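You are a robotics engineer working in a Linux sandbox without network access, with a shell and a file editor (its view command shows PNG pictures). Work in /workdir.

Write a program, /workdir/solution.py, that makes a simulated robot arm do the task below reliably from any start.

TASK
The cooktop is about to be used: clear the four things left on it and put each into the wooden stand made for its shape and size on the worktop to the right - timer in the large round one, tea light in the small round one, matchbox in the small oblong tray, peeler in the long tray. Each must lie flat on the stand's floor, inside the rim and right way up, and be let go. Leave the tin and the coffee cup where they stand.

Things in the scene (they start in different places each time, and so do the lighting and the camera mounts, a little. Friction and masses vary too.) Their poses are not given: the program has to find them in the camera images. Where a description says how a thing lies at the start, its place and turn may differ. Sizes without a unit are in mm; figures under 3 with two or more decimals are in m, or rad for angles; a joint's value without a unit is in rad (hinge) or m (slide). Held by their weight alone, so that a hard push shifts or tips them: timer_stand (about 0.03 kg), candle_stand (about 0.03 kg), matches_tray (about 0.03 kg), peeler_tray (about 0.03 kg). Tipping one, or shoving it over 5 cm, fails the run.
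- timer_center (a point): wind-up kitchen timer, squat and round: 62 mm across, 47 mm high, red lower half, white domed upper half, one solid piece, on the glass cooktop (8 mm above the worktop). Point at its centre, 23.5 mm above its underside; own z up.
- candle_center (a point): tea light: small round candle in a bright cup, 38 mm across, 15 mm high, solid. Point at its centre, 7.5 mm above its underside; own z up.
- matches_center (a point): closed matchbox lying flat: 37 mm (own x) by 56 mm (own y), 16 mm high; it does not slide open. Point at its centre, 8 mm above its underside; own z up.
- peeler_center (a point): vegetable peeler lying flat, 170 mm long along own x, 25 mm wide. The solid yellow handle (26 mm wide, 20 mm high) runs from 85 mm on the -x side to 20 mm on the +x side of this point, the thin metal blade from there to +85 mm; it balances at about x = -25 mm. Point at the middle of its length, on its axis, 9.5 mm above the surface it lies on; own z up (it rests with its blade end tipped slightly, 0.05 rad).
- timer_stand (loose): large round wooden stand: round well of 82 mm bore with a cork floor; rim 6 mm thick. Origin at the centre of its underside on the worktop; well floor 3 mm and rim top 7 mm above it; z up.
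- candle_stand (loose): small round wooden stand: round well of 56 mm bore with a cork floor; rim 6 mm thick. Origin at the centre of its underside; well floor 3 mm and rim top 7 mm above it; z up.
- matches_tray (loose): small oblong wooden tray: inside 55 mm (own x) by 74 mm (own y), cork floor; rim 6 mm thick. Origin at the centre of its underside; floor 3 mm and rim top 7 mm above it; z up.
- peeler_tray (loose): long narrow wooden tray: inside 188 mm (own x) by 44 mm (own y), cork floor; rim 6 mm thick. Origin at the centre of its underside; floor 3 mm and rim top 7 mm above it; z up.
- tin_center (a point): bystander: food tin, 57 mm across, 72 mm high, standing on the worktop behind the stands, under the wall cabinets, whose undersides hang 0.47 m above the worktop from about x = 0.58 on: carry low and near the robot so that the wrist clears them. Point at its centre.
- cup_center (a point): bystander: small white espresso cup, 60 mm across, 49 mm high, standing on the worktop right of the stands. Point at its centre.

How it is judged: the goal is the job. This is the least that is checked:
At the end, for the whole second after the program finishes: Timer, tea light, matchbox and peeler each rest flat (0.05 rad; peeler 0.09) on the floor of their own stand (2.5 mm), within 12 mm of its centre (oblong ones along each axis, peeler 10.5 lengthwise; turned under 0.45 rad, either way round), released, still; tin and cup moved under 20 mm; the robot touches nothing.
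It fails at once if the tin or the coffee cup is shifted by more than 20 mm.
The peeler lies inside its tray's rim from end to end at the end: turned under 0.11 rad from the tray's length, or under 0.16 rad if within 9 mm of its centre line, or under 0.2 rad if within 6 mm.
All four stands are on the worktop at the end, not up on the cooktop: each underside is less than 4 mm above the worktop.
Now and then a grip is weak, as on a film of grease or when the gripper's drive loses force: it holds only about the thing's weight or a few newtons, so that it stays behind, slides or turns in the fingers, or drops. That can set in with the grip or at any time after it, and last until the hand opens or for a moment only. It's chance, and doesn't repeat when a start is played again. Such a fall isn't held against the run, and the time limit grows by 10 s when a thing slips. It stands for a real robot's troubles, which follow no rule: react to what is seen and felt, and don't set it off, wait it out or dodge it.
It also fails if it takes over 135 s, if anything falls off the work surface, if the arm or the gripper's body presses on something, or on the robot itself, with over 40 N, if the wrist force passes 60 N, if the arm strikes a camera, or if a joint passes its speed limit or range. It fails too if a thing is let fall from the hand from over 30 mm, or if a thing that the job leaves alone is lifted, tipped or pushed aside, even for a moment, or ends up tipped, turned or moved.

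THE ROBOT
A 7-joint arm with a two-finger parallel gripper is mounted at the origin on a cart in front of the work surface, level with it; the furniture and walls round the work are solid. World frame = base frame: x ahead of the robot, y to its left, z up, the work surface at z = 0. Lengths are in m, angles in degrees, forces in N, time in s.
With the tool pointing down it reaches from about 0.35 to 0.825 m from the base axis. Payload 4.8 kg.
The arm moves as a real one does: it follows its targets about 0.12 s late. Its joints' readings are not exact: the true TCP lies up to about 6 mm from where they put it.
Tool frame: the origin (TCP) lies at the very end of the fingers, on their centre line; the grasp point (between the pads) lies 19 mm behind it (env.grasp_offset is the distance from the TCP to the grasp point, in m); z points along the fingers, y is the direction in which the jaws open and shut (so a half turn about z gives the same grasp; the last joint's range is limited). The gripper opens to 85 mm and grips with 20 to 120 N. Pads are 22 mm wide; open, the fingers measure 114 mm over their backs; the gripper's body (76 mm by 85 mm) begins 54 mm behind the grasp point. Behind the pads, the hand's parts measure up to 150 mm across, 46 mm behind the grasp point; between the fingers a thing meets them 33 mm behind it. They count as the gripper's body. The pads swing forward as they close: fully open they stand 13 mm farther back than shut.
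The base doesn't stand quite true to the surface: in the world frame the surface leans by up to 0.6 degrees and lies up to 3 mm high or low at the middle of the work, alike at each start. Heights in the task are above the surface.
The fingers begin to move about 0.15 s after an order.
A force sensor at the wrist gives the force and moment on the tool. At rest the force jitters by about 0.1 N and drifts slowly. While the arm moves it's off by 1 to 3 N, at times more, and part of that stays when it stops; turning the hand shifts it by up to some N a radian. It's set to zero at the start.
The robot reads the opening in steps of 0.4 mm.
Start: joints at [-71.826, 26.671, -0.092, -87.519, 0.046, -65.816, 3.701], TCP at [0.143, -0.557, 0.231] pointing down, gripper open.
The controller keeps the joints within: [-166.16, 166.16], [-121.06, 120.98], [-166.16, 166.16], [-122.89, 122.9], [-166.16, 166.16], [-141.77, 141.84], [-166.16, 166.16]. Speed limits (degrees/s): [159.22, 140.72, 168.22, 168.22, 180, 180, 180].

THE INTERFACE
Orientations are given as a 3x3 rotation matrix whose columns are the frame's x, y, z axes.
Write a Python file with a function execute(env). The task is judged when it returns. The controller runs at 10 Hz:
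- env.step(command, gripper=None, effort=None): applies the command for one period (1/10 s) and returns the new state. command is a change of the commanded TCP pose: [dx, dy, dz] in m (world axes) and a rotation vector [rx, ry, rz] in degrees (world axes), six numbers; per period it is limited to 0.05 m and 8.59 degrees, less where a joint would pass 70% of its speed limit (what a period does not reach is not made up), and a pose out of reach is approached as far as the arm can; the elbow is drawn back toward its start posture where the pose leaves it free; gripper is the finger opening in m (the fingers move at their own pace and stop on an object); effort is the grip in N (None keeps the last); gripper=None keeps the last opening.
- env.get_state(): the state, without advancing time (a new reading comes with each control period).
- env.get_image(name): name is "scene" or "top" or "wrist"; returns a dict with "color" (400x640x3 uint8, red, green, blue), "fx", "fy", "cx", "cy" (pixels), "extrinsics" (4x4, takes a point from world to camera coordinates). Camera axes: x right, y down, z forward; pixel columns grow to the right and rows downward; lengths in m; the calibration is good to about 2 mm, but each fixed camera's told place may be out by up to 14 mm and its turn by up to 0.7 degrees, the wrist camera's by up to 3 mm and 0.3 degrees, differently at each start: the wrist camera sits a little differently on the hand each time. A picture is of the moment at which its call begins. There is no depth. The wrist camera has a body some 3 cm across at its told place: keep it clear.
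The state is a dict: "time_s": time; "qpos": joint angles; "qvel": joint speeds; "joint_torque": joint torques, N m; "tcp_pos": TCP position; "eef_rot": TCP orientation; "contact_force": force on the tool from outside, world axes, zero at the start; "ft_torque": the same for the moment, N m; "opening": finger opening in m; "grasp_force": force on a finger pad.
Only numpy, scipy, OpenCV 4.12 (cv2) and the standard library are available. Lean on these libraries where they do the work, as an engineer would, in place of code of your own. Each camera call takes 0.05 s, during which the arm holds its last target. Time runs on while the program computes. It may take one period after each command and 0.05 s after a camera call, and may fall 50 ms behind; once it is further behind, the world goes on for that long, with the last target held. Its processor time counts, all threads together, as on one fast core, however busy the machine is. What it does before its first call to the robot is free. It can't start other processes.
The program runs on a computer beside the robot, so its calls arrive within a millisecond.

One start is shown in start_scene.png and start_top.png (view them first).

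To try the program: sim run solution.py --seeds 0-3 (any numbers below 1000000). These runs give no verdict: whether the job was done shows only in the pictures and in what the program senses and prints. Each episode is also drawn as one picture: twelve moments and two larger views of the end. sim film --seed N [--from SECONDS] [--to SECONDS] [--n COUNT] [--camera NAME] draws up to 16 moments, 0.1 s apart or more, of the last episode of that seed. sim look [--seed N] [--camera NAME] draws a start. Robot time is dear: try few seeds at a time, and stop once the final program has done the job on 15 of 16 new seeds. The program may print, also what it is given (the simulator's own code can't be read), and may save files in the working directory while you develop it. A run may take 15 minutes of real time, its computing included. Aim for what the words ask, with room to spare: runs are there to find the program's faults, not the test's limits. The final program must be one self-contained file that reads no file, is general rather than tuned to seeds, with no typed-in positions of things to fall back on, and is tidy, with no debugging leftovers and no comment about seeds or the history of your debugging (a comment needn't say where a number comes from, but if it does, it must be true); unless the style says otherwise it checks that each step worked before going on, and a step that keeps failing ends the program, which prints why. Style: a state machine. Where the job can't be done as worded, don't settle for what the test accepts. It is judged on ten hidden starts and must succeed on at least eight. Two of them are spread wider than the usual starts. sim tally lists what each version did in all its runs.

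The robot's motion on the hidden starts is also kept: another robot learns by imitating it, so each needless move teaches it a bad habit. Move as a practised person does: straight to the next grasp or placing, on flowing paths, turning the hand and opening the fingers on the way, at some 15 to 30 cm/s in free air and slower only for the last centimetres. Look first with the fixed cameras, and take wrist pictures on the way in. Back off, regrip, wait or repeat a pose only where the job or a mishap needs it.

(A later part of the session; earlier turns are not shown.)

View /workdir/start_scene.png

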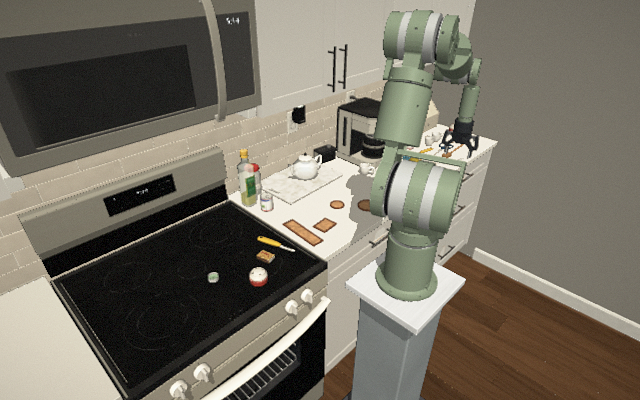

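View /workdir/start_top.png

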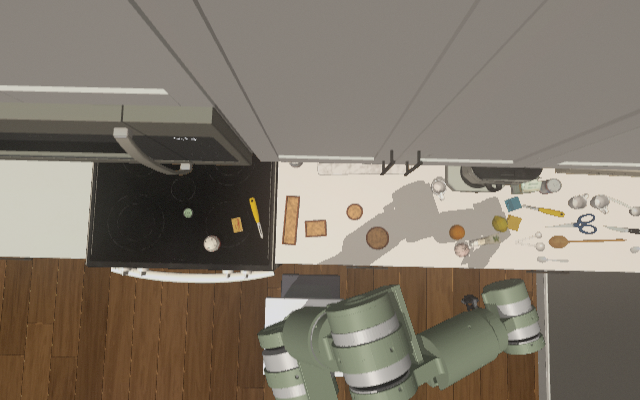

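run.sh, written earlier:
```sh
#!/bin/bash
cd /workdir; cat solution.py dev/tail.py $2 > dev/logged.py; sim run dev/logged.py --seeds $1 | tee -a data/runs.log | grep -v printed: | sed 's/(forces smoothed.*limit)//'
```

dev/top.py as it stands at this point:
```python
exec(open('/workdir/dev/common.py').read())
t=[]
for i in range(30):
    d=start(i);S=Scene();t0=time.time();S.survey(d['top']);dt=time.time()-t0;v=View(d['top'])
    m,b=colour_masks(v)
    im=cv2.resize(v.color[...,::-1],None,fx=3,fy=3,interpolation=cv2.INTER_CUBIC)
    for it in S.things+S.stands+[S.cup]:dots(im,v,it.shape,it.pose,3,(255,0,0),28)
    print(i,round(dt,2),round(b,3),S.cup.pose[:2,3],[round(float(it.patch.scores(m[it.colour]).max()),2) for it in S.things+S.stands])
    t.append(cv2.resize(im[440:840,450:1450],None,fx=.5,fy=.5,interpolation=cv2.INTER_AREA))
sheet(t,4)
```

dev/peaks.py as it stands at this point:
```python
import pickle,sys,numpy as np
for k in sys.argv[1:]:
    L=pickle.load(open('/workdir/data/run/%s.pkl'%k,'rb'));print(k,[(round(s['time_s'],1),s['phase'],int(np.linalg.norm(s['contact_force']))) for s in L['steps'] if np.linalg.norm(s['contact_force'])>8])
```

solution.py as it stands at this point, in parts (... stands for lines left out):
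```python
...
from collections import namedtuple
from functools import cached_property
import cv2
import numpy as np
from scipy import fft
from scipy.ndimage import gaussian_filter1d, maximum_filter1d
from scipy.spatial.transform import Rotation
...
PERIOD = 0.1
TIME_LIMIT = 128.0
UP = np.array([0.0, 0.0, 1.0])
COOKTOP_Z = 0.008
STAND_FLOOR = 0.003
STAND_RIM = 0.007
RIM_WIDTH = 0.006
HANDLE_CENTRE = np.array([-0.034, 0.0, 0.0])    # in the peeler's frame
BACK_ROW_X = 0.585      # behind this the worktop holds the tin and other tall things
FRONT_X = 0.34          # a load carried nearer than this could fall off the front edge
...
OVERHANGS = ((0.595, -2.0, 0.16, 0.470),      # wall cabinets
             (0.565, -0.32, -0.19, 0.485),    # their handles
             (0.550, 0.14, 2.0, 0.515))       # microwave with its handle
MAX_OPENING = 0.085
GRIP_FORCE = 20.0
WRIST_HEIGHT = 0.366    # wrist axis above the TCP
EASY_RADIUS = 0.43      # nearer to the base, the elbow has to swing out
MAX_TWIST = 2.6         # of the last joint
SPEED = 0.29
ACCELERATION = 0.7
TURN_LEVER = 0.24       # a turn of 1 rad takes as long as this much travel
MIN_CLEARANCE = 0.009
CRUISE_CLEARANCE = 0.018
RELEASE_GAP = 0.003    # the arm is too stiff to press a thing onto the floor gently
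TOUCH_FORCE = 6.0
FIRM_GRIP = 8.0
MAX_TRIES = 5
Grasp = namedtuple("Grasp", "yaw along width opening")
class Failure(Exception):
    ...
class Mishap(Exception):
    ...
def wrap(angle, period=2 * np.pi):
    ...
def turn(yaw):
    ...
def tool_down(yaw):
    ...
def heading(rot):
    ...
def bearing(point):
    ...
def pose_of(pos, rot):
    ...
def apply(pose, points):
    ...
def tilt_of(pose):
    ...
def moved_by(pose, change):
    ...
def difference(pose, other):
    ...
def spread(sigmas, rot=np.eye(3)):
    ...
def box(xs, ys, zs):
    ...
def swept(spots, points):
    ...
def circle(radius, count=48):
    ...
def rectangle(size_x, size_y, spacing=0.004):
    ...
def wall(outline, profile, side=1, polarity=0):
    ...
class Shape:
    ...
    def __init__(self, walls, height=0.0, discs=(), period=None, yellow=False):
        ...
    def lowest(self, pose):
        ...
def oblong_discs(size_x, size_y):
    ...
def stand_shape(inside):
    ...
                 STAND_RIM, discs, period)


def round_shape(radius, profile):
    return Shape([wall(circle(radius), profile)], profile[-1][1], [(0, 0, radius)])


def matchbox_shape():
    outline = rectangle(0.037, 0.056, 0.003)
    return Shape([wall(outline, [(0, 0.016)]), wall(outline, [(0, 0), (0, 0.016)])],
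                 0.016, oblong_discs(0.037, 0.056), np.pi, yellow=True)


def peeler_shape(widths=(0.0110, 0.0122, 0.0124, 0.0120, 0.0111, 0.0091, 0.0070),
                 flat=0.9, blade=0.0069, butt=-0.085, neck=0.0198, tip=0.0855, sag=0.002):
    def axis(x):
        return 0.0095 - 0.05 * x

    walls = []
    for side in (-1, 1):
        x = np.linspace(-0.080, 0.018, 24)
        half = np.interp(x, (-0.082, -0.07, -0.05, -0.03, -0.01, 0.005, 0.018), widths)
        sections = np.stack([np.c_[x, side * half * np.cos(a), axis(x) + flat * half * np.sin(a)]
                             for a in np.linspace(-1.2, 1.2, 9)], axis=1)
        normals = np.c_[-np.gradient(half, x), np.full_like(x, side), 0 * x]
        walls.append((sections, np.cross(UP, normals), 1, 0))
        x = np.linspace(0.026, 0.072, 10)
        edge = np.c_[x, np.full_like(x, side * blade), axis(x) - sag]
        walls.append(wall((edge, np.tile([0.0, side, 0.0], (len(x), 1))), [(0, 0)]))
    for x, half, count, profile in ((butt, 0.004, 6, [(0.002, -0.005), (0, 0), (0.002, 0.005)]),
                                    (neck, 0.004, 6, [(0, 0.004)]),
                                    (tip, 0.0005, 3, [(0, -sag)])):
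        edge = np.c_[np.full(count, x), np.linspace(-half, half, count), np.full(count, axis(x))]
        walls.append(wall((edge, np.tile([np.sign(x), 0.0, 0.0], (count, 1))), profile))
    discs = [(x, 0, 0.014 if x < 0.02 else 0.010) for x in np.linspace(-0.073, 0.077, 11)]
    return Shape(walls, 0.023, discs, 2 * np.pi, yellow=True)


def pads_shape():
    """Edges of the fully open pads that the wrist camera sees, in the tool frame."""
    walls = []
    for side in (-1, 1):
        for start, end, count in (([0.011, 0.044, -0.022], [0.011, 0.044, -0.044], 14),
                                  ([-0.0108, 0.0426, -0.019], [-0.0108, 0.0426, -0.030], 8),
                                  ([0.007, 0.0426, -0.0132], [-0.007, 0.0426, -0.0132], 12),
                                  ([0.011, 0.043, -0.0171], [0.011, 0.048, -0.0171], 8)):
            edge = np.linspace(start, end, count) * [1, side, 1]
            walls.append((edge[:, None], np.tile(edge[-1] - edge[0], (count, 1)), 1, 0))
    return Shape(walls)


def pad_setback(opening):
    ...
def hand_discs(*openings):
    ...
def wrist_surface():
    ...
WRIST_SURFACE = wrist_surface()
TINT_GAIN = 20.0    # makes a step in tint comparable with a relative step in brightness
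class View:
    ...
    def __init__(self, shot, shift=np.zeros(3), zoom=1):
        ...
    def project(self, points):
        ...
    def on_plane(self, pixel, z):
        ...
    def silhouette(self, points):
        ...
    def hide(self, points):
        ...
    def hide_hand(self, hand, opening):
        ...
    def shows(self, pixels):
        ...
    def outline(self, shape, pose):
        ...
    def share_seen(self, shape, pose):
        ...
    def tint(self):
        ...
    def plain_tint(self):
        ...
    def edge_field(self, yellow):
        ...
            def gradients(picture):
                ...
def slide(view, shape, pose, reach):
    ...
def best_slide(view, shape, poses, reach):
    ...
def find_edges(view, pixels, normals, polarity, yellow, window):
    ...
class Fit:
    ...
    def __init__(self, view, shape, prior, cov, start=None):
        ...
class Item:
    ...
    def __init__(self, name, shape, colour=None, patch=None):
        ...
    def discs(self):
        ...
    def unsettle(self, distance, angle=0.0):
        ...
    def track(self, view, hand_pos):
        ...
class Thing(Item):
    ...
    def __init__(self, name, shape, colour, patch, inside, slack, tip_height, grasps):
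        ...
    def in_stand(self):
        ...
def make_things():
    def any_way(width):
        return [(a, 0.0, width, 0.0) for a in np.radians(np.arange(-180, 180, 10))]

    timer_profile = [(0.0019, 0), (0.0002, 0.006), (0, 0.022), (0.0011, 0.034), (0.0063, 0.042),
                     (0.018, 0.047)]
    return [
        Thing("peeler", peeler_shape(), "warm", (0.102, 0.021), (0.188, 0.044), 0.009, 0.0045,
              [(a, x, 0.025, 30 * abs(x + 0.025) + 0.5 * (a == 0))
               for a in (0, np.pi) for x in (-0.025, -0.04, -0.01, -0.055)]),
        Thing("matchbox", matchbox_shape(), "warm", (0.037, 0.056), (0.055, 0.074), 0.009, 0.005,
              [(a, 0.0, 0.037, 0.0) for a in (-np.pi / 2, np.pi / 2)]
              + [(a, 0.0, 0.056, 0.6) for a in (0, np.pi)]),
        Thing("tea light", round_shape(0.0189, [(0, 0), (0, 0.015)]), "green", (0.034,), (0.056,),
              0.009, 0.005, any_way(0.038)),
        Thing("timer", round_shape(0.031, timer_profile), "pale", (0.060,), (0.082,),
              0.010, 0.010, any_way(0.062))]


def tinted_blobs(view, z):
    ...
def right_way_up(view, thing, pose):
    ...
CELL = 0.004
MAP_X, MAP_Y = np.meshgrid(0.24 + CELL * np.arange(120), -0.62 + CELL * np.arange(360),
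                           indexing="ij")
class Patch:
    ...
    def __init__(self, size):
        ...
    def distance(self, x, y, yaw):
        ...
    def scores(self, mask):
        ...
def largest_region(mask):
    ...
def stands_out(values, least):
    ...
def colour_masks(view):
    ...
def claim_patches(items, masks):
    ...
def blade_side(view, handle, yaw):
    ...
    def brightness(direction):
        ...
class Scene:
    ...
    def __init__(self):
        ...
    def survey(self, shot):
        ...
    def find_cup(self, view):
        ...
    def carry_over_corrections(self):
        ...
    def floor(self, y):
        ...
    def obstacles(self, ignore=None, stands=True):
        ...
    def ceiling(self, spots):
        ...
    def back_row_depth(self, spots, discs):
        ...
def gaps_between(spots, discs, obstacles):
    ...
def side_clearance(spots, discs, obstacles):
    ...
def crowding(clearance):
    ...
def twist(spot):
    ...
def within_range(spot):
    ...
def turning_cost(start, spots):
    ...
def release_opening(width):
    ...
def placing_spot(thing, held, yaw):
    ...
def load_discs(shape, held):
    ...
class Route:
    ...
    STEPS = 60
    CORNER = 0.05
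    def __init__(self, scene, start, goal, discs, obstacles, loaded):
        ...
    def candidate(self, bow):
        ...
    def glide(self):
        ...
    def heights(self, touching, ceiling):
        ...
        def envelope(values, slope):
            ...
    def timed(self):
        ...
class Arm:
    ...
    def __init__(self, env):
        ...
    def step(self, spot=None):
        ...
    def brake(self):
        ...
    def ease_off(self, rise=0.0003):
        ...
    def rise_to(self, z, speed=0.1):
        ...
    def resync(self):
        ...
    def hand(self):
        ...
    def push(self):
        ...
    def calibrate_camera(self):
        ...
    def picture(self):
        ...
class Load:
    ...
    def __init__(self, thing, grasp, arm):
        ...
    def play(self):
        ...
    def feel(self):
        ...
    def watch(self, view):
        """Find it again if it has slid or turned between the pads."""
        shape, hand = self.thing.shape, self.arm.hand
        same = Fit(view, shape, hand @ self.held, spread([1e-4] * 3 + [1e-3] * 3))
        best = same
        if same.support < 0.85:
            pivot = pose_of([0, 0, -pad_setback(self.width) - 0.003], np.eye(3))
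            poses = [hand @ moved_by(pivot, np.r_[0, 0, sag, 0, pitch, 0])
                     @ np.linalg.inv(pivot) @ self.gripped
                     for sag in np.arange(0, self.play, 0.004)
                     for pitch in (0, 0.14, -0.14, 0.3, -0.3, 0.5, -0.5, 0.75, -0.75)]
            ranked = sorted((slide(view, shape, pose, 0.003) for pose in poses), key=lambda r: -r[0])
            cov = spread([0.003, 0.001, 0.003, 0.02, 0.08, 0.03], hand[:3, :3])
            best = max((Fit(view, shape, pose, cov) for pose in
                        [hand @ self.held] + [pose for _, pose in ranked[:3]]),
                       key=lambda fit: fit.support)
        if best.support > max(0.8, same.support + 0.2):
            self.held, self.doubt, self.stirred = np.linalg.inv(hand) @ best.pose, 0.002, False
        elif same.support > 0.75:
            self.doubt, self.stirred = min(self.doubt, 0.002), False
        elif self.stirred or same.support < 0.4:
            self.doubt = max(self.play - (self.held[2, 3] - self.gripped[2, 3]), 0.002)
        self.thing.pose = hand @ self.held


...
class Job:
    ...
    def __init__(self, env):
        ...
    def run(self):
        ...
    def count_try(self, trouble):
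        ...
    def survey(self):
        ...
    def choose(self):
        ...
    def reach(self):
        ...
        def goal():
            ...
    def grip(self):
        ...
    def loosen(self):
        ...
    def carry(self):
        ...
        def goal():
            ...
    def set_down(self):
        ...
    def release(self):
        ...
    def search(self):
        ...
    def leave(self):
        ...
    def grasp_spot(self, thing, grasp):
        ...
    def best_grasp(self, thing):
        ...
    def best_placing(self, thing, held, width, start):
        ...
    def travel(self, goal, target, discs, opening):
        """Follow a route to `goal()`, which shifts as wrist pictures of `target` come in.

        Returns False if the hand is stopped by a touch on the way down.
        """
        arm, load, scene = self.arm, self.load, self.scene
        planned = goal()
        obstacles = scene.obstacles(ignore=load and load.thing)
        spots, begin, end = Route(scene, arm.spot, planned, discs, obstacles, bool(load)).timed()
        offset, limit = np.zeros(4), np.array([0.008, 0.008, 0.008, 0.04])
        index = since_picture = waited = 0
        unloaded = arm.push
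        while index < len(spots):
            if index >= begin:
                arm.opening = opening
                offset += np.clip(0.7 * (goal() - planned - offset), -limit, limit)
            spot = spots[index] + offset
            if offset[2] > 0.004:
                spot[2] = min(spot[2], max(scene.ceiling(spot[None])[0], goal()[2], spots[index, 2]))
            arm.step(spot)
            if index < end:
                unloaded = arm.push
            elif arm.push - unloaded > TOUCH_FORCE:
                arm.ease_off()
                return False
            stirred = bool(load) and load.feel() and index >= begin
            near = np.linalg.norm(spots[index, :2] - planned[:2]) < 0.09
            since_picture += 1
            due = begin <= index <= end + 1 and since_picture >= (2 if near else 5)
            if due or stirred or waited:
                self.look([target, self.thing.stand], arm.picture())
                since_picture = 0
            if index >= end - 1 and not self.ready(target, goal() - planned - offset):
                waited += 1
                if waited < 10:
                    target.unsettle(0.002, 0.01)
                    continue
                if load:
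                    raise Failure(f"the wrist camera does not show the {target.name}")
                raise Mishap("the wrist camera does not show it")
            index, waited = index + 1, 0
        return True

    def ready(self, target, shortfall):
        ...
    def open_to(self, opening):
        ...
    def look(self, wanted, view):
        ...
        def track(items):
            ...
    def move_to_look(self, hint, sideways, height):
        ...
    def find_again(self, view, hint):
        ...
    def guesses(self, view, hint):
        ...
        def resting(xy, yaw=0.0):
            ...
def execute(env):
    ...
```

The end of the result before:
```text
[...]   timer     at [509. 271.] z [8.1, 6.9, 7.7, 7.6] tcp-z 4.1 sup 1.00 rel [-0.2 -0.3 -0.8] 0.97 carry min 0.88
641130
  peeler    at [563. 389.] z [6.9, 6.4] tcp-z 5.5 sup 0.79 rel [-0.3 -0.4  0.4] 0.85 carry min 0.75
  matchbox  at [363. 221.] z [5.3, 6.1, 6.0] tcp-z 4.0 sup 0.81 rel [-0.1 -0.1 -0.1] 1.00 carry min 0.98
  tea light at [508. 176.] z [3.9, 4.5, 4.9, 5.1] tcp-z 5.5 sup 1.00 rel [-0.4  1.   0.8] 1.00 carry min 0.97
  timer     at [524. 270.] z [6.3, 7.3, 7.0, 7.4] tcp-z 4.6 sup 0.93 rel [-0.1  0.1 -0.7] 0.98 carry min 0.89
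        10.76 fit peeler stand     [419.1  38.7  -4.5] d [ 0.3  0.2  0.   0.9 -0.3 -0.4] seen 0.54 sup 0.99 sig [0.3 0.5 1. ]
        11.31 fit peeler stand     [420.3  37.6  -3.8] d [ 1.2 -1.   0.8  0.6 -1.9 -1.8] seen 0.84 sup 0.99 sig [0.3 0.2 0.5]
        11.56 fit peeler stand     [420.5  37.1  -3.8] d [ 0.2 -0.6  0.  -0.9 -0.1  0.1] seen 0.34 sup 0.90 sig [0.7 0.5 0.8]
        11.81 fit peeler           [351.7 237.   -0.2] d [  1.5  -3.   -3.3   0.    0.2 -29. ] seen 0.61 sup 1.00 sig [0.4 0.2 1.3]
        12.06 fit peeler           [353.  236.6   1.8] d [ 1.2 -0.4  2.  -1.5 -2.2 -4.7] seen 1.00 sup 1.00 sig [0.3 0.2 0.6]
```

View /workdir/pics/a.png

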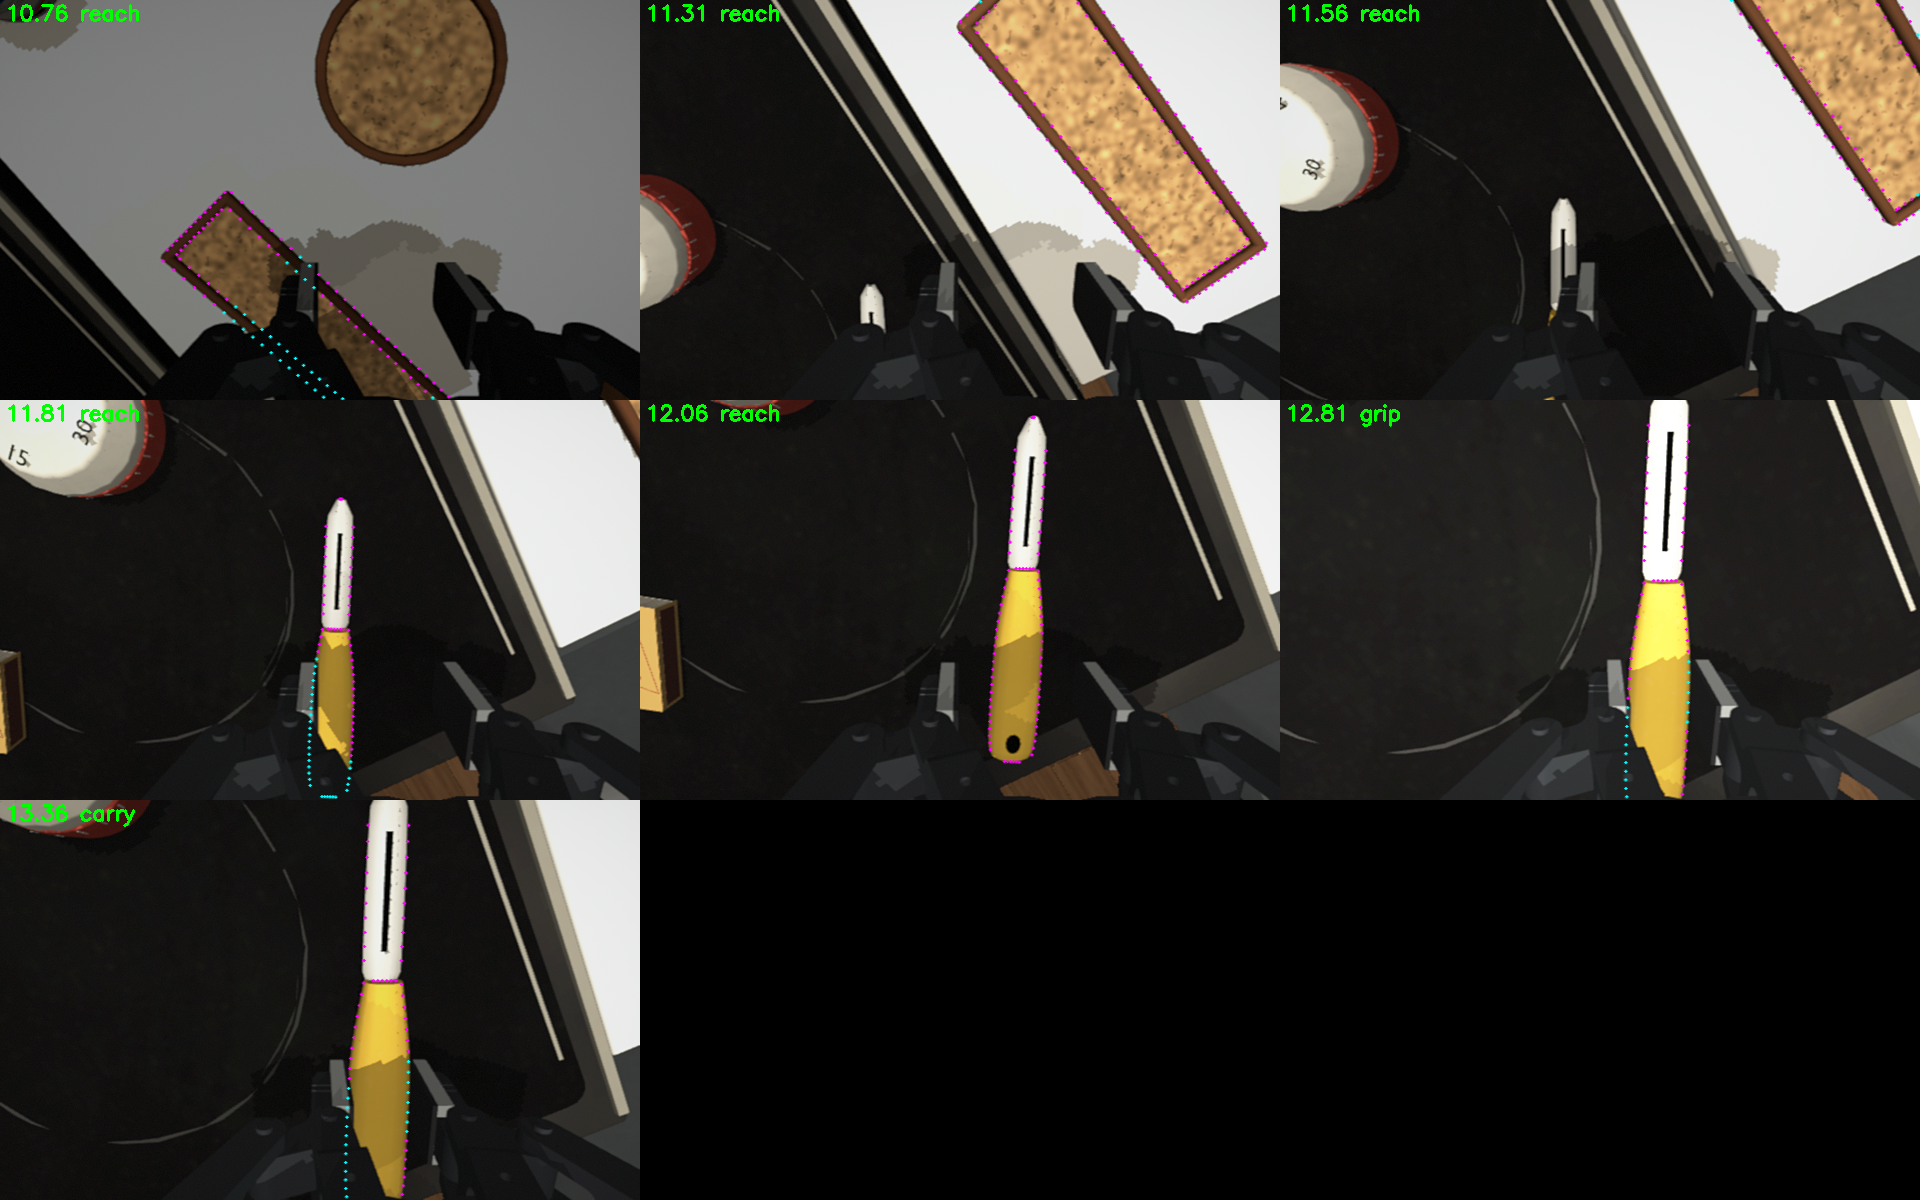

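```bash
cd /workdir; cat > dev/cal2.py <<'E'
exec(open('/workdir/dev/common.py').read())
from scipy.optimize import least_squares
RUNS='265815 482729 318576 359992 737868 641130 309891 293110'.split()
def views(n):
    V=[];G=[];P=[]
    for k in RUNS:
        L=pickle.load(open('/workdir/data/run/%s.pkl'%k,'rb'));ph=lambda f:L['shots'][f['shot']]['phase']
        F=[f for f in L['fits'] if f['name']==n];g=[f for f in F if ph(f)=='grip'][0]
        r=[f for f in F if ph(f)=='reach' and f['shot']<g['shot'] and f['support']>.7][-4:]
        for f in r:
            c=L['shots'][f['shot']];v=View(c);v.pos=f['cam'];v.hide_hand(pose_of(c['state']['tcp_pos'],c['state']['eef_rot']),c['state']['opening']);V.append(v);G.append(len(P))
        P.append(pose_of(r[-1]['pose'][:3,3],turn(heading(r[-1]['pose']))))
    return V,G,P
def bundle(make,x0,V,G,poses,reg=.002):
    x=np.array(x0,float);dofs=[0,1,2,5];nd=4
    for it in range(3):
        sh=make(x);obs=[]
        for v,g in zip(V,G):
            _,px,n=v.outline(sh,poses[g]);gap,ok=find_edges(v,px,n,sh.polarity,sh.yellow,4 if it<1 else 3);ok&=v.shows(px);obs.append((px+n*gap[:,None],n,ok))
        def pp(z,g):
            d=np.zeros(6);d[dofs]=z[len(x)+g*nd:len(x)+(g+1)*nd];return moved_by(poses[g],d)
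        def res(z):
            sh=make(z[:len(x)]);P=[pp(z,g) for g in range(len(poses))]
            return np.concatenate([((v.outline(sh,P[g])[1]-t)*n).sum(1)[ok] for v,g,(t,n,ok) in zip(V,G,obs)]+[(z[:len(x)]-x0)/reg])
        o=least_squares(res,np.r_[x,np.zeros(nd*len(poses))],loss='cauchy',f_scale=.7,x_scale=1e-3,max_nfev=8)
        poses=[pp(o.x,g) for g in range(len(poses))];x=o.x[:len(x)];print(x*1000,np.median(np.abs(o.fun)))
    print([round(float(p[2,3])*1000,1) for p in poses]);sh=make(x)
    print([round(float(Fit(v,sh,poses[g],spread([.005]*3+[.003]*2+[.05])).pose[2,3]-poses[g][2,3])*1000,1) for v,g in zip(V,G)])
src=open('/workdir/solution.py').read()
a=src.index('def peeler_shape');exec(src[a:src.index('def pads_shape')].replace('sag=0.002','sag=0.002,slope=.05').replace('0.05 * x','slope * x'))
def pe(x):return peeler_shape(widths=x[:7],flat=x[7]*100,blade=x[8],butt=x[9],neck=x[10],tip=x[9]+.170,sag=x[11],slope=x[12]*10)
bundle(pe,[0.0110, 0.0122, 0.0124, 0.0120, 0.0111, 0.0091, 0.0070,.009,.0069,-.085,.0198,.002,.005],*views('peeler'),reg=np.r_[[.002]*9,1e-5,.002,.002,.002])
def ma(x):
    o=rectangle(.037,.056,.003);o=(o[0]*[x[0]/.037,x[1]/.056,1],o[1]);return Shape([wall(o,[(0,x[2])]),wall(o,[(0,0),(0,x[2])])],.016,yellow=True)
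bundle(ma,[.037,.056,.016],*views('matchbox'))
bundle(lambda x:round_shape(x[0],[(x[1],0),(0,x[2])]),[.0189,0,.015],*views('tea light'))
bundle(lambda x:round_shape(.031+x[0],[(0.0019, 0), (0.0002, 0.006), (0, 0.022), (x[1], 0.034), (x[2], 0.042),(0.018, 0.047)]),[0,.0011,.0063],*views('timer'))
t=[]
for k in RUNS[:6]:
    L=pickle.load(open('/workdir/data/run/%s.pkl'%k,'rb'))
    for th in make_things()[1:3]:
        f=[f for f in L['fits'] if f['name']==th.name and L['shots'][f['shot']]['phase']=='release'][-1];v=View(L['shots'][f['shot']]);v.pos=f['cam'];t.append(draw(v,th.shape,f['pose'],2,420))
sheet(t,4)
E
python3 dev/cal2.py
```

View /workdir/pics/a.png

```text
[ 11.0969  12.5019  12.4254  12.2439  11.4451   9.4963   7.3516   8.5752   7.0223 -84.9999  20.477    3.5634   1.1291] 0.2990068337068058
[ 11.0165  12.5238  12.4637  12.2798  11.5147   9.5266   7.3988   7.8707   7.0337 -84.9999  20.5025   3.92     0.418 ] 0.273959936074953
[ 10.9814  12.5333  12.4627  12.2823  11.5233   9.5243   7.4017   7.7752   7.0318 -84.9999  20.4902   3.9705   0.2883] 0.261685185426759
[3.8, 4.6, 5.8, 5.0, 4.4, 4.8, 5.3, 6.1]
[-1.2, 0.8, 5.0, 0.5, 0.3, 1.4, 1.2, 0.5, -0.3, -0.7, -1.2, -1.6, 0.1, -0.2, -2.4, -1.2, -2.6, 0.9, -2.8, 2.9, -2.4, -0.7, 1.3, 1.4, -3.2, 0.7]
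[37.6081 56.4105 14.143 ] 0.2954230645660554
[37.6046 56.3861 14.1755] 0.2561863817678838
[37.6063 56.3815 14.1708] 0.2543348739931295
[8.3, 9.4, 8.4, 6.9, 8.3, 6.0, 9.2, 6.6]
[-0.4, 1.7, -2.5, -0.4, -1.5, 0.0, 1.3, 0.3, -0.5, -0.8, 0.3, 0.8, 0.3, 0.2, 0.3, 0.2, -1.9, -0.8, 1.7, 0.8, -1.0, -0.2, -0.0, -0.5, 1.0, 1.7, -0.8, 0.4, -0.9, -0.4, -0.6]
[18.6825 -0.2961 14.2511] 0.18822165211477124
[18.6989 -0.364  13.9908] 0.1598635858650358
[18.6913 -0.3937 13.8997] 0.16739180689211006
[9.8, 9.5, 7.5, 8.1, 7.6, 7.2, 7.6, 9.0]
[0.3, 1.5, 0.2, -0.4, -1.0, 0.5, 0.4, -0.1, -0.7, -0.4, -0.1, 0.2, -1.3, -0.7, -0.4, -0.3, -0.3, -0.0, 0.2, 0.2, -0.9, -0.2, 0.0, 0.1, -0.5, -0.6, -0.4, -0.3, -1.4, -0.0, 0.6, 0.4]
[-0.1647  0.2978  4.8593] 0.46755963184297794
[-0.2116  0.1278  4.6152] 0.436848548959071
[-0.2374  0.0339  4.4723] 0.4295978253605698
[4.6, 4.8, 4.4, 5.3, 5.4, 4.2, 5.1, 4.5]
[0.6, 0.3, -0.7, -0.9, -1.2, -0.4, 0.4, 0.3, -2.2, -1.0, -1.3, -0.7, -0.4, 0.5, 0.7, -0.5, -1.2, -1.0, -0.6, -0.7, -0.4, 0.2, 0.6, -0.6, -0.0, 0.3, 0.3, -0.7, -0.6, -0.4, 0.2]
```

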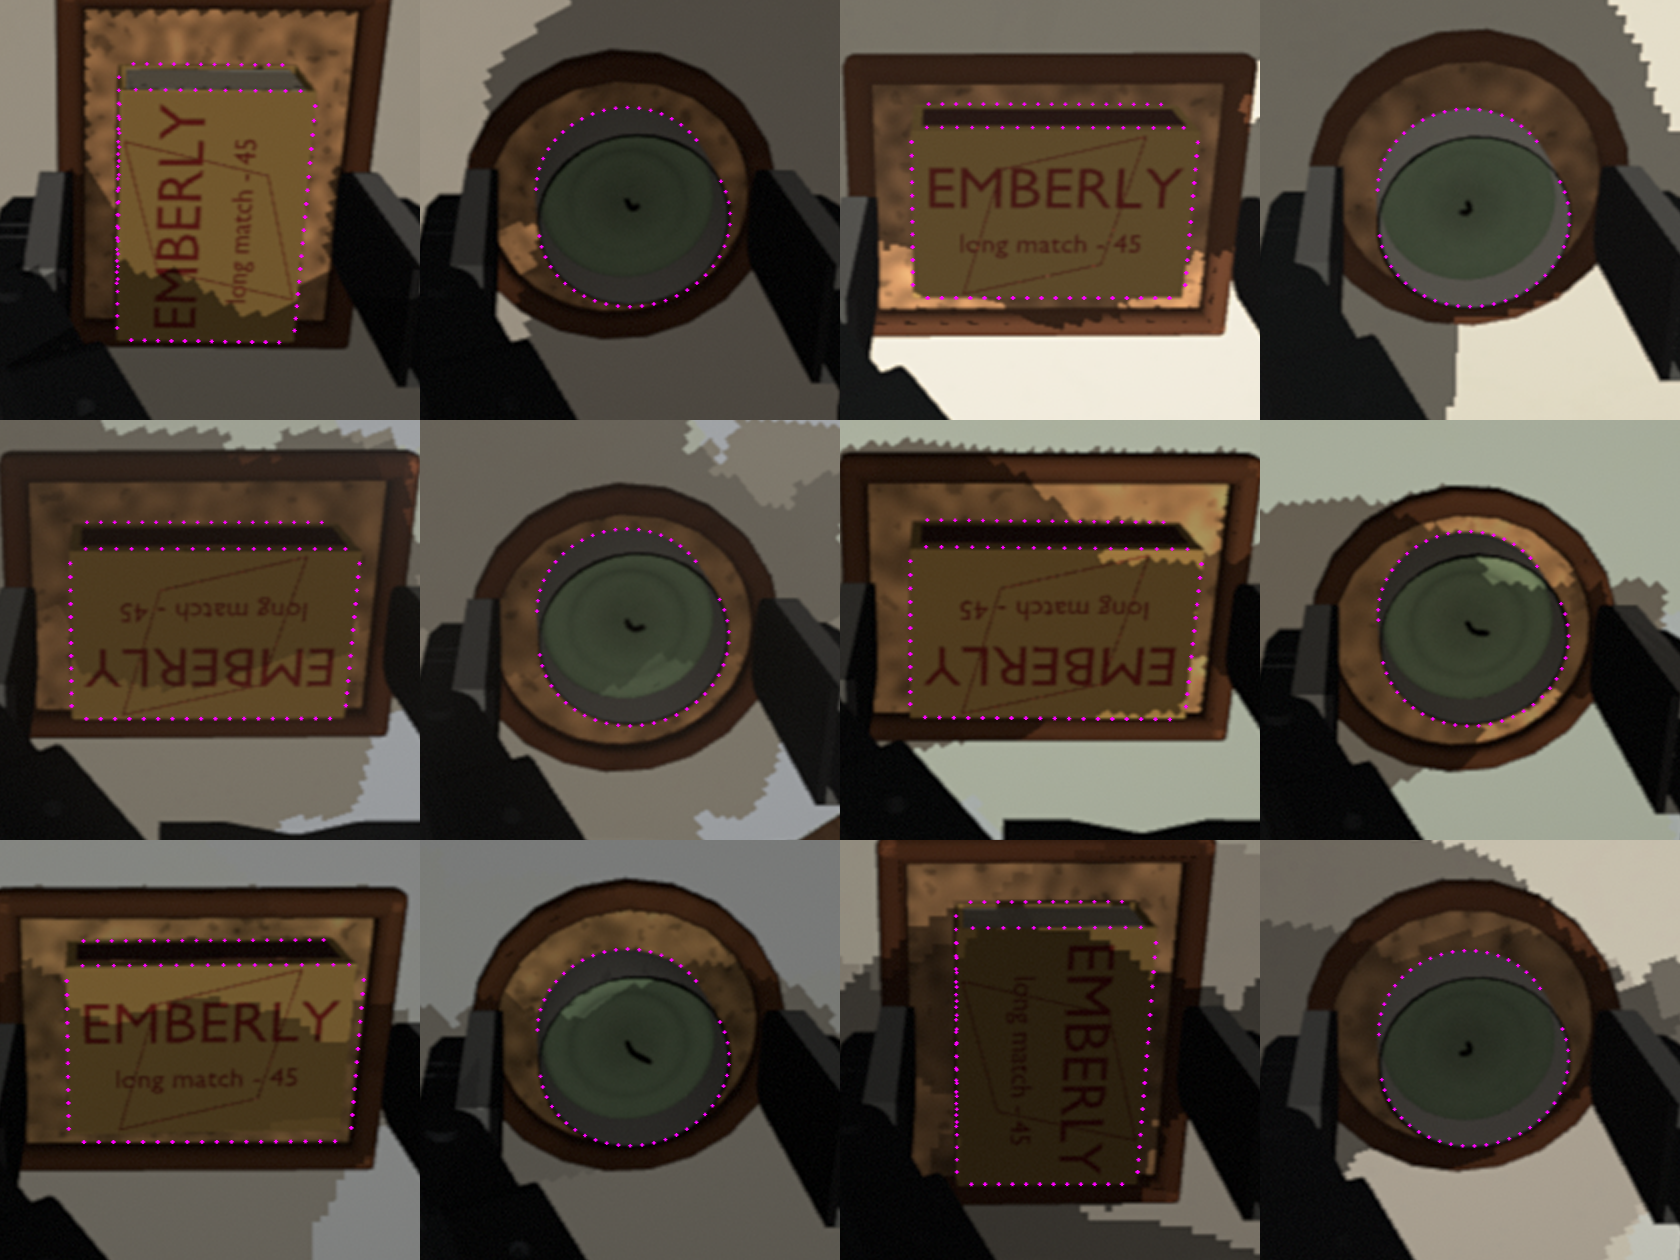

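```bash
cd /workdir; cat > dev/touch.py <<'E'
_g=Job.grip
def _grip(self):
    a=self.arm;z0=a.spot[2];a.opening=self.grasp.width+.010
    for _ in range(4):a.step()
    f=a.push;zs=[]
    for _ in range(45):
        a.step(a.spot-[0,0,.0003,0])
        if a.push-f>3:break
    zt=a.state['tcp_pos'][2]+pad_setback(a.state['opening'])
    print('   touch %-9s at %s est %.1f glass %.1f F %.1f op %.1f'%(self.thing.name,(1000*a.spot[:2]).round(),1000*self.thing.pose[2,3],1000*zt,a.push-f,1000*a.state['opening']))
    _LOG.setdefault('glass',{})[self.thing.name]=zt
    a.rise_to(zt+.006-pad_setback(self.grasp.width),.02)
    return _g(self)
Job.grip=_grip
E
dev/run.sh 8-11 dev/touch.py | grep -v drawn
```

```text
seed 8: ran (42.16 s, 0.11 s of it while the program computed)
  peaks : {'wrist_N': 16.71, 'joint_speed': 0.23}
       touch tea light at [509. 195.] est 5.3 glass 8.9 F 12.9 op 48.1
        9.0 tea light off  -0.1  -3.2   3.2 yaw  -0.0 tilt 0.031 w 36.0 ['dz 4.0 F -0.5'] 
       touch matchbox  at [445. 320.] est 6.7 glass 9.1 F 8.0 op 66.1
       17.9 matchbox  off  -3.7   2.4   6.8 yaw   0.0 tilt 0.065 w 54.7 ['dz 7.8 F -0.5'] slip [ -1.   -0.2   1.4  -3.3 -66.5  -4.5] doubt 2.0
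       touch peeler    at [383. 225.] est 3.9 glass 8.4 F 13.1 op 35.2
       27.0 peeler    off   0.4  -0.6   2.0 yaw  -0.3 tilt 0.024 w 24.2 ['dz 5.4 F -0.6'] 
       touch timer     at [323. 395.] est 7.3 glass 8.5 F 11.8 op 71.9
       39.9 timer     off  -1.6  -1.2   3.8 yaw  -0.0 tilt 0.009 w 61.0 ['dz 4.6 F -1.3'] 
    40.8 s: all four things are in their stands
      log 453596 [(6.2, 'reach', 13), (6.3, 'reach', 15), (22.1, 'reach', 13), (36.3, 'reach', 12)]
seed 9: ran (43.44 s, 0.09 s of it while the program computed)
  peaks : {'wrist_N': 16.18, 'joint_speed': 0.26}
       touch tea light at [543. 212.] est 5.2 glass 9.3 F 6.0 op 48.1
        9.7 tea light off   1.1  -0.2   3.9 yaw  -0.0 tilt 0.033 w 36.0 ['dz 4.7 F -0.9'] 
       touch peeler    at [476. 399.] est 6.8 glass 10.2 F 3.4 op 35.2
       18.1 peeler    off  -0.7   1.6   2.8 yaw  -0.0 tilt 0.039 w 24.2 ['dz 4.7 F -1.5'] 
       touch matchbox  at [409. 439.] est 8.6 glass 9.9 F 12.1 op 46.9
       28.8 matchbox  off  -0.9   1.5   2.8 yaw  -0.1 tilt 0.018 w 37.5 ['dz 6.1 F -1.3'] slip [-1.6  0.4  2.2 -6.6 -9.4 -2.6] doubt 2.0
       touch timer     at [408. 225.] est 6.3 glass 8.1 F 13.6 op 71.9
       41.4 timer     off  -0.8   0.1   4.0 yaw  -0.0 tilt 0.004 w 61.8 ['dz 3.8 F -1.5'] 
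    42.0 s: all four things are in their stands
      log 302244 [(6.1, 'reach', 12), (23.6, 'reach', 12), (36.4, 'reach', 13), (36.5, 'reach', 16), (36.6, 'reach', 12)]
seed 10: ran (44.63 s, 0.07 s of it while the program computed)
  peaks : {'wrist_N': 17.11, 'joint_speed': 0.39}
       touch matchbox  at [444. 201.] est 6.6 glass 8.3 F 14.5 op 66.1
       10.6 matchbox  off  -1.3   0.1   3.7 yaw   0.1 tilt 0.048 w 54.7 ['dz 6.4 F -0.1'] slip [ -0.7   0.1   0.8   2.4 -54.6  -1.6] doubt 2.0
       touch tea light at [467. 463.] est 8.7 glass 10.5 F 5.4 op 48.1
       21.8 tea light off   2.2  -2.2   4.6 yaw  -0.0 tilt 0.020 w 36.0 ['dz 5.9 F -0.7'] 
       touch peeler    at [394. 356.] est 4.7 glass 9.4 F 5.4 op 35.2
       31.4 peeler    off  -0.4  -2.3   2.2 yaw   0.3 tilt 0.026 w 24.2 ['dz 5.0 F -1.4'] 
       touch timer     at [584. 212.] est 8.2 glass 9.1 F 4.3 op 71.9
       42.4 timer     off  -2.1  -0.3   3.9 yaw  -0.0 tilt 0.006 w 61.0 ['dz 5.5 F -0.8'] 
    43.2 s: all four things are in their stands
      log 452352 [(7.1, 'reach', 14), (7.2, 'reach', 16)]
seed 11: ran (42.43 s, 0.08 s of it while the program computed)
  peaks : {'wrist_N': 27.81, 'joint_speed': 0.25}
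       touch tea light at [496. 223.] est 6.5 glass 9.0 F 16.5 op 48.1
       10.7 tea light off  -0.0  -1.1   3.3 yaw  -0.0 tilt 0.026 w 36.4 ['dz 4.7 F -0.1'] 
       touch matchbox  at [583. 193.] est 7.9 glass 9.2 F 12.4 op 66.1
       20.0 matchbox  off   1.0   3.4   4.1 yaw  -0.5 tilt 0.042 w 54.7 ['dz 6.4 F -0.9'] slip [ -2.4   0.4   3.2  -0.8 -52.3  -1.8] doubt 2.0
       touch peeler    at [421. 231.] est 3.6 glass 8.5 F 27.6 op 35.2
       28.4 peeler    off   2.6  -5.0   2.1 yaw  -0.4 tilt 0.030 w 24.2 ['dz 5.2 F -0.2'] 
       touch timer     at [356. 322.] est 6.5 glass 8.2 F 15.0 op 71.9
       40.2 timer     off   1.8  -1.7   3.8 yaw  -0.0 tilt 0.004 w 61.0 ['dz 5.5 F -1.7'] 
    41.0 s: all four things are in their stands
      log 498989 [(6.6, 'reach', 17), (6.7, 'reach', 17), (16.2, 'reach', 12), (16.3, 'reach', 21), (16.4, 'reach', 24), (24.0, 'reach', 28), (24.1, 'reach', 22), (36.5, 'reach', 15), (36.6, 'reach', 16), (36.7, 'reach', 13)]
4 run
```

```bash
cd /workdir; python3 - <<'E'
s=open('/workdir/dev/cal2.py').read()
s=s.replace("'265815 482729 318576 359992 737868 641130 309891 293110'","'453596 302244 452352 498989 265815 482729 318576 359992 737868 641130'")
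s=s.replace("P.append(pose_of(r[-1]['pose'][:3,3],turn(heading(r[-1]['pose']))))","P.append(pose_of(r[-1]['pose'][:3,3],turn(heading(r[-1]['pose']))));ZT[len(P)-1]=L['glass'][n]-.0013 if 'glass' in L else None")
s=s.replace("def views(n):","ZT={}\ndef views(n):")
s=s.replace("+[(z[:len(x)]-x0)/reg])","+[(z[:len(x)]-x0)/reg]+[np.repeat([(P[g][2,3]-zt)/.001 for g,zt in ZT.items() if zt],30)])")
s=s.replace("0.0095 - slope","Z0 - slope").replace(".replace('0.05 * x','slope * x')",".replace('0.0095 - 0.05 * x','z0 - slope * x').replace('slope=.05','slope=.05,z0=0')")
s=s.replace("slope=x[12]*10)","slope=x[12]*10,z0=x[13])").replace(".002,.005],*views",".002,.005,.0075],*views").replace("1e-5,.002,.002,.002])","1e-5,.002,.002,.0001,.003])")
s=s.replace("wall(o,[(0,0),(0,x[2])])","wall(o,[(0,x[3]),(0,x[2])])").replace("[.037,.056,.016]","[.037,.056,.016,0]")
s=s[:s.index("bundle(lambda x:round_shape(.031")]
open('/workdir/dev/cal3.py','w').write(s)
E
python3 dev/cal3.py
```

```text
[ 10.9594  12.4907  12.429   12.2235  11.4209   9.4354   7.2953   8.0143   7.0473 -84.9998  20.1805   3.7823   0.6066   6.7597] 0.36311870613598557
[ 10.9343  12.5089  12.444   12.239   11.4607   9.4715   7.3677   7.714    7.042  -84.9999  20.267    3.9258   0.2074   7.1973] 0.30185874046361816
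[ 10.9153  12.5045  12.4379  12.236   11.4554   9.4713   7.3673   7.7094   7.034  -84.9999  20.2542   3.9548   0.1507   7.2285] 0.28509199999055496
[7.2, 8.7, 8.2, 7.2, 6.1, 6.9, 8.1, 7.4, 7.3, 8.9]
[0.5, 0.5, -0.7, -0.7, -1.2, -1.4, -0.9, -0.6, -6.0, -0.8, 0.2, -1.4, 1.0, 0.7, -0.8, 1.2, 5.5, 0.9, 0.7, 2.0, 1.7, 0.8, 0.2, -0.2, -0.8, -1.2, 0.5, 0.1, -1.9, -0.9, -3.8, 0.4, -4.9, 0.8]
[37.6002 56.3686 14.5504  0.3671] 0.347585301199232
[37.6089 56.3704 14.4992  0.3434] 0.3063044977847101
[37.6124 56.3708 14.5055  0.3616] 0.3062234016798365
[7.6, 8.7, 7.1, 7.9, 8.0, 9.1, 8.1, 6.5, 7.9, 5.7]
[0.0, -2.6, -2.5, -0.1, -1.0, 1.7, -1.9, -1.8, 0.3, 0.5, 0.4, 4.6, 0.8, 3.8, 0.5, -0.4, 1.7, -2.5, -0.4, -1.5, 0.0, 1.4, 0.3, -0.5, -0.8, 0.3, 0.8, 0.3, 0.2, 0.3, 0.2, -1.9, -0.7, 1.7, 0.8, -1.0, -0.2, -0.0]
[18.6665 -0.2807 14.451 ] 0.21535870200299376
[18.6913 -0.3014 14.3861] 0.20151432439846323
[18.6917 -0.3099 14.3778] 0.19018663160706523
[7.8, 8.2, 9.3, 7.6, 9.3, 9.0, 7.1, 7.6, 7.1, 6.8]
[0.2, 0.0, -0.9, -1.0, -0.6, -0.3, -1.3, -1.5, -0.6, 0.4, 1.9, 1.2, 1.2, 4.0, 3.5, 0.1, 0.3, 1.5, 0.2, -0.5, -1.0, 0.6, 0.3, -0.2, -1.1, -0.8, -0.1, -0.1, -1.3, -0.6, -0.4, -0.4, -0.5, -0.1, 0.1, 0.2, -0.9, -0.1, -0.0, 0.0]
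```

```bash
cd /workdir; python3 - <<'E'
exec(open('/workdir/dev/ed.py').read())
between("def matchbox_shape","def pads_shape",'''def matchbox_shape():
    outline = rectangle(0.0376, 0.0564, 0.003)
    return Shape([wall(outline, [(0, 0.0145)]), wall(outline, [(0, 0), (0, 0.0145)])],
                 0.016, oblong_discs(0.037, 0.056), np.pi, yellow=True)


def peeler_shape():
    """A handle of oval section with a flat blade."""
    axis, blade = 0.0072, 0.0032    # heights
    walls = []
    for side in (-1, 1):
        x = np.linspace(-0.080, 0.018, 24)
        half = np.interp(x, (-0.082, -0.07, -0.05, -0.03, -0.01, 0.005, 0.018),
                         (0.0109, 0.0125, 0.0124, 0.0122, 0.0115, 0.0095, 0.0074))
        sections = np.stack([np.c_[x, side * half * np.cos(a), axis + 0.77 * half * np.sin(a)]
                             for a in np.linspace(-1.2, 1.2, 9)], axis=1)
        normals = np.c_[-np.gradient(half, x), np.full_like(x, side), 0 * x]
        walls.append((sections, np.cross(UP, normals), 1, 0))
        edge = np.linspace([0.026, side * 0.007, 0], [0.072, side * 0.007, 0], 10)
        walls.append(wall((edge, np.tile([0.0, side, 0.0], (10, 1))), [(0, blade)]))
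    butt = [(0.002, axis - 0.005), (0, axis), (0.002, axis + 0.005)]
    for x, half, count, profile in ((-0.085, 0.004, 6, butt),
                                    (0.0203, 0.004, 6, [(0, axis + 0.004)]),
                                    (0.085, 0.0005, 3, [(0, blade)])):
        edge = np.linspace([x, -half, 0], [x, half, 0], count)
        walls.append(wall((edge, np.tile([np.sign(x), 0.0, 0.0], (count, 1))), profile))
    discs = [(x, 0, 0.014 if x < 0.02 else 0.010) for x in np.linspace(-0.073, 0.077, 11)]
    return Shape(walls, 0.022, discs, 2 * np.pi, yellow=True)


''')
rep("round_shape(0.0189, [(0, 0), (0, 0.015)])","round_shape(0.019, [(0, 0), (0.0003, 0.0144)])")
rep("0.009, 0.0045,\n","0.009, 0.0052,\n")
rep("(0.055, 0.074), 0.009, 0.005,","(0.055, 0.074), 0.009, 0.0055,")
rep("0.009, 0.005, any_way(0.038)","0.009, 0.0055, any_way(0.037)")
rep("[(a, 0.0, 0.056, 0.6) for","[(a, 0.0, 0.0555, 1.2) for")
rep("due = begin <= index <= end + 1 and since_picture >= (2 if near else 5)","early = index <= end or spots[index, 2] > planned[2] + 0.008\n            due = index >= begin and early and since_picture >= (2 if near else 5)")
between("        same = Fit(view, shape, hand @ self.held","        best = same",'''        same = Fit(view, shape, hand @ self.held, spread([0.0003] * 3 + [0.005] * 3))
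''')
rep('''        if best.support > max(0.8, same.support + 0.2):
''','''        moved = np.linalg.norm(view.project(apply(best.pose, shape.points))
                               - view.project(apply(hand @ self.held, shape.points)), axis=1)
        if best.support > max(0.8, same.support + 0.2) and np.percentile(moved, 75) > 3:
''')
rep("elif same.support > 0.75:","elif max(same.support, best.support - 0.1) > 0.75 and (same.support > 0.75 or np.percentile(moved, 75) <= 3):")
save()
E
cat > dev/touch2.py <<'E'
_r=Job.release
def _rel(self):
    a=self.arm
    for _ in range(2):a.step()
    f=a.push
    for _ in range(30):
        a.step(a.spot-[0,0,.0003,0])
        if a.push-f>2:break
    print('   floor %-9s dz %.1f F %.1f'%(self.thing.name,1000*(a.state['tcp_pos'][2]-placing_spot(self.thing,self.load.held,a.spot[3])[2]),a.push-f))
    a.ease_off()
    return _r(self)
Job.release=_rel
E
dev/run.sh 12-15 dev/touch2.py | grep -v drawn
```

```text
seed 12: ran (38.63 s, 0.08 s of it while the program computed)
  peaks : {'wrist_N': 49.98, 'joint_speed': 0.31}
       floor tea light dz 1.3 F 20.5
       10.2 tea light off   0.6  -1.0   4.6 yaw  -0.0 tilt 0.030 w 35.6 ['dz 3.3 F -0.4'] 
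       floor peeler    dz 1.4 F 10.1
       17.7 peeler    off   1.5   0.9   3.6 yaw   0.1 tilt 0.003 w 24.2 ['dz 2.9 F -0.7'] 
       floor matchbox  dz 1.6 F 21.0
       25.7 matchbox  off  -0.7   0.9   3.3 yaw   0.1 tilt 0.017 w 37.9 ['dz 5.6 F -0.4'] 
       floor timer     dz -5.3 F 6.0
       36.4 timer     off   3.3  -0.9   3.8 yaw  -0.0 tilt 0.011 w 61.0 ['dz 3.8 F -1.2'] slip [  1.9   0.    5.2 -10.7 193.2   2.8] doubt 2.0
    37.2 s: all four things are in their stands
      log 545655 [(9.8, 'set_down', 20), (9.9, 'set_down', 45), (10.0, 'release', 45), (16.9, 'set_down', 18), (17.0, 'set_down', 36), (17.1, 'set_down', 35), (17.2, 'set_down', 37), (17.3, 'set_down', 46), (17.4, 'set_down', 50), (17.5, 'release', 43), (25.3, 'set_down', 22), (29.4, 'grip', 22)]
seed 13: ran (37.78 s, 0.12 s of it while the program computed)
  peaks : {'wrist_N': 29.12, 'joint_speed': 0.23}
       floor tea light dz 1.1 F 7.9
        8.8 tea light off   0.2  -1.1   3.9 yaw  -0.0 tilt 0.006 w 36.4 ['dz 2.7 F -0.4'] 
       floor peeler    dz 1.2 F 7.9
       19.3 peeler    off   0.1  -0.9   3.7 yaw   0.3 tilt 0.007 w 24.2 ['dz 5.8 F -1.0'] 
       floor matchbox  dz -0.2 F 33.8
       28.8 matchbox  off   1.1   1.6   3.1 yaw  -0.3 tilt 0.014 w 37.9 ['dz 3.4 F -0.5'] 
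       floor timer     dz 0.8 F 10.2
       35.5 timer     off  -0.0  -1.0   3.7 yaw  -0.0 tilt 0.003 w 61.0 ['dz 4.4 F -0.8'] 
    36.4 s: all four things are in their stands
      log 201417 [(13.4, 'grip', 14), (28.4, 'set_down', 35), (28.5, 'set_down', 14), (31.4, 'grip', 18)]
seed 14: ran (26.85 s, 0.1 s of it while the program computed)
  peaks : {'wrist_N': 9.96, 'joint_speed': 0.34}
       floor tea light dz 1.1 F 7.4
        9.3 tea light off   0.5  -1.1   4.5 yaw  -0.0 tilt 0.007 w 36.4 ['dz 4.3 F -0.3'] 
       floor peeler    dz -3.0 F 2.1
    20.6 s, peeler: the fingers do not open
    Stopped: the peeler is not to be found lying right way up
      log 247582 []
seed 15: ran (27.96 s, 0.16 s of it while the program computed)
  peaks : {'wrist_N': 52.61, 'joint_speed': 0.24}
       floor tea light dz 3.3 F 2.5
        9.6 tea light off  -1.0  -1.3   4.6 yaw  -0.0 tilt 0.031 w 35.6 ['dz 3.3 F 24.7'] 
    13.6 s, peeler: it slipped from the fingers
       floor peeler    dz 3.9 F 5.7
    22.0 s, peeler: the fingers do not open
    Stopped: the peeler is not to be found lying right way up
      log 315283 [(7.9, 'set_down', 19), (8.0, 'set_down', 24), (8.1, 'set_down', 25), (8.2, 'set_down', 25), (8.3, 'set_down', 25), (8.4, 'set_down', 25), (8.5, 'set_down', 25), (8.6, 'set_down', 25), (8.7, 'set_down', 25), (8.8, 'set_down', 25), (8.9, 'set_down', 25), (9.0, 'set_down', 25), (9.1, 'set_down', 25), (9.2, 'set_down', 27), (9.3, 'set_down', 27), (9.4, 'release', 27), (13.0, 'grip', 14), (20.6, 'set_down', 50), (20.7, 'set_down', 48), (20.8, 'set_down', 49), (20.9, 'set_down', 54), (21.0, 'set_down', 45), (21.1, 'release', 42)]
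4 run
```

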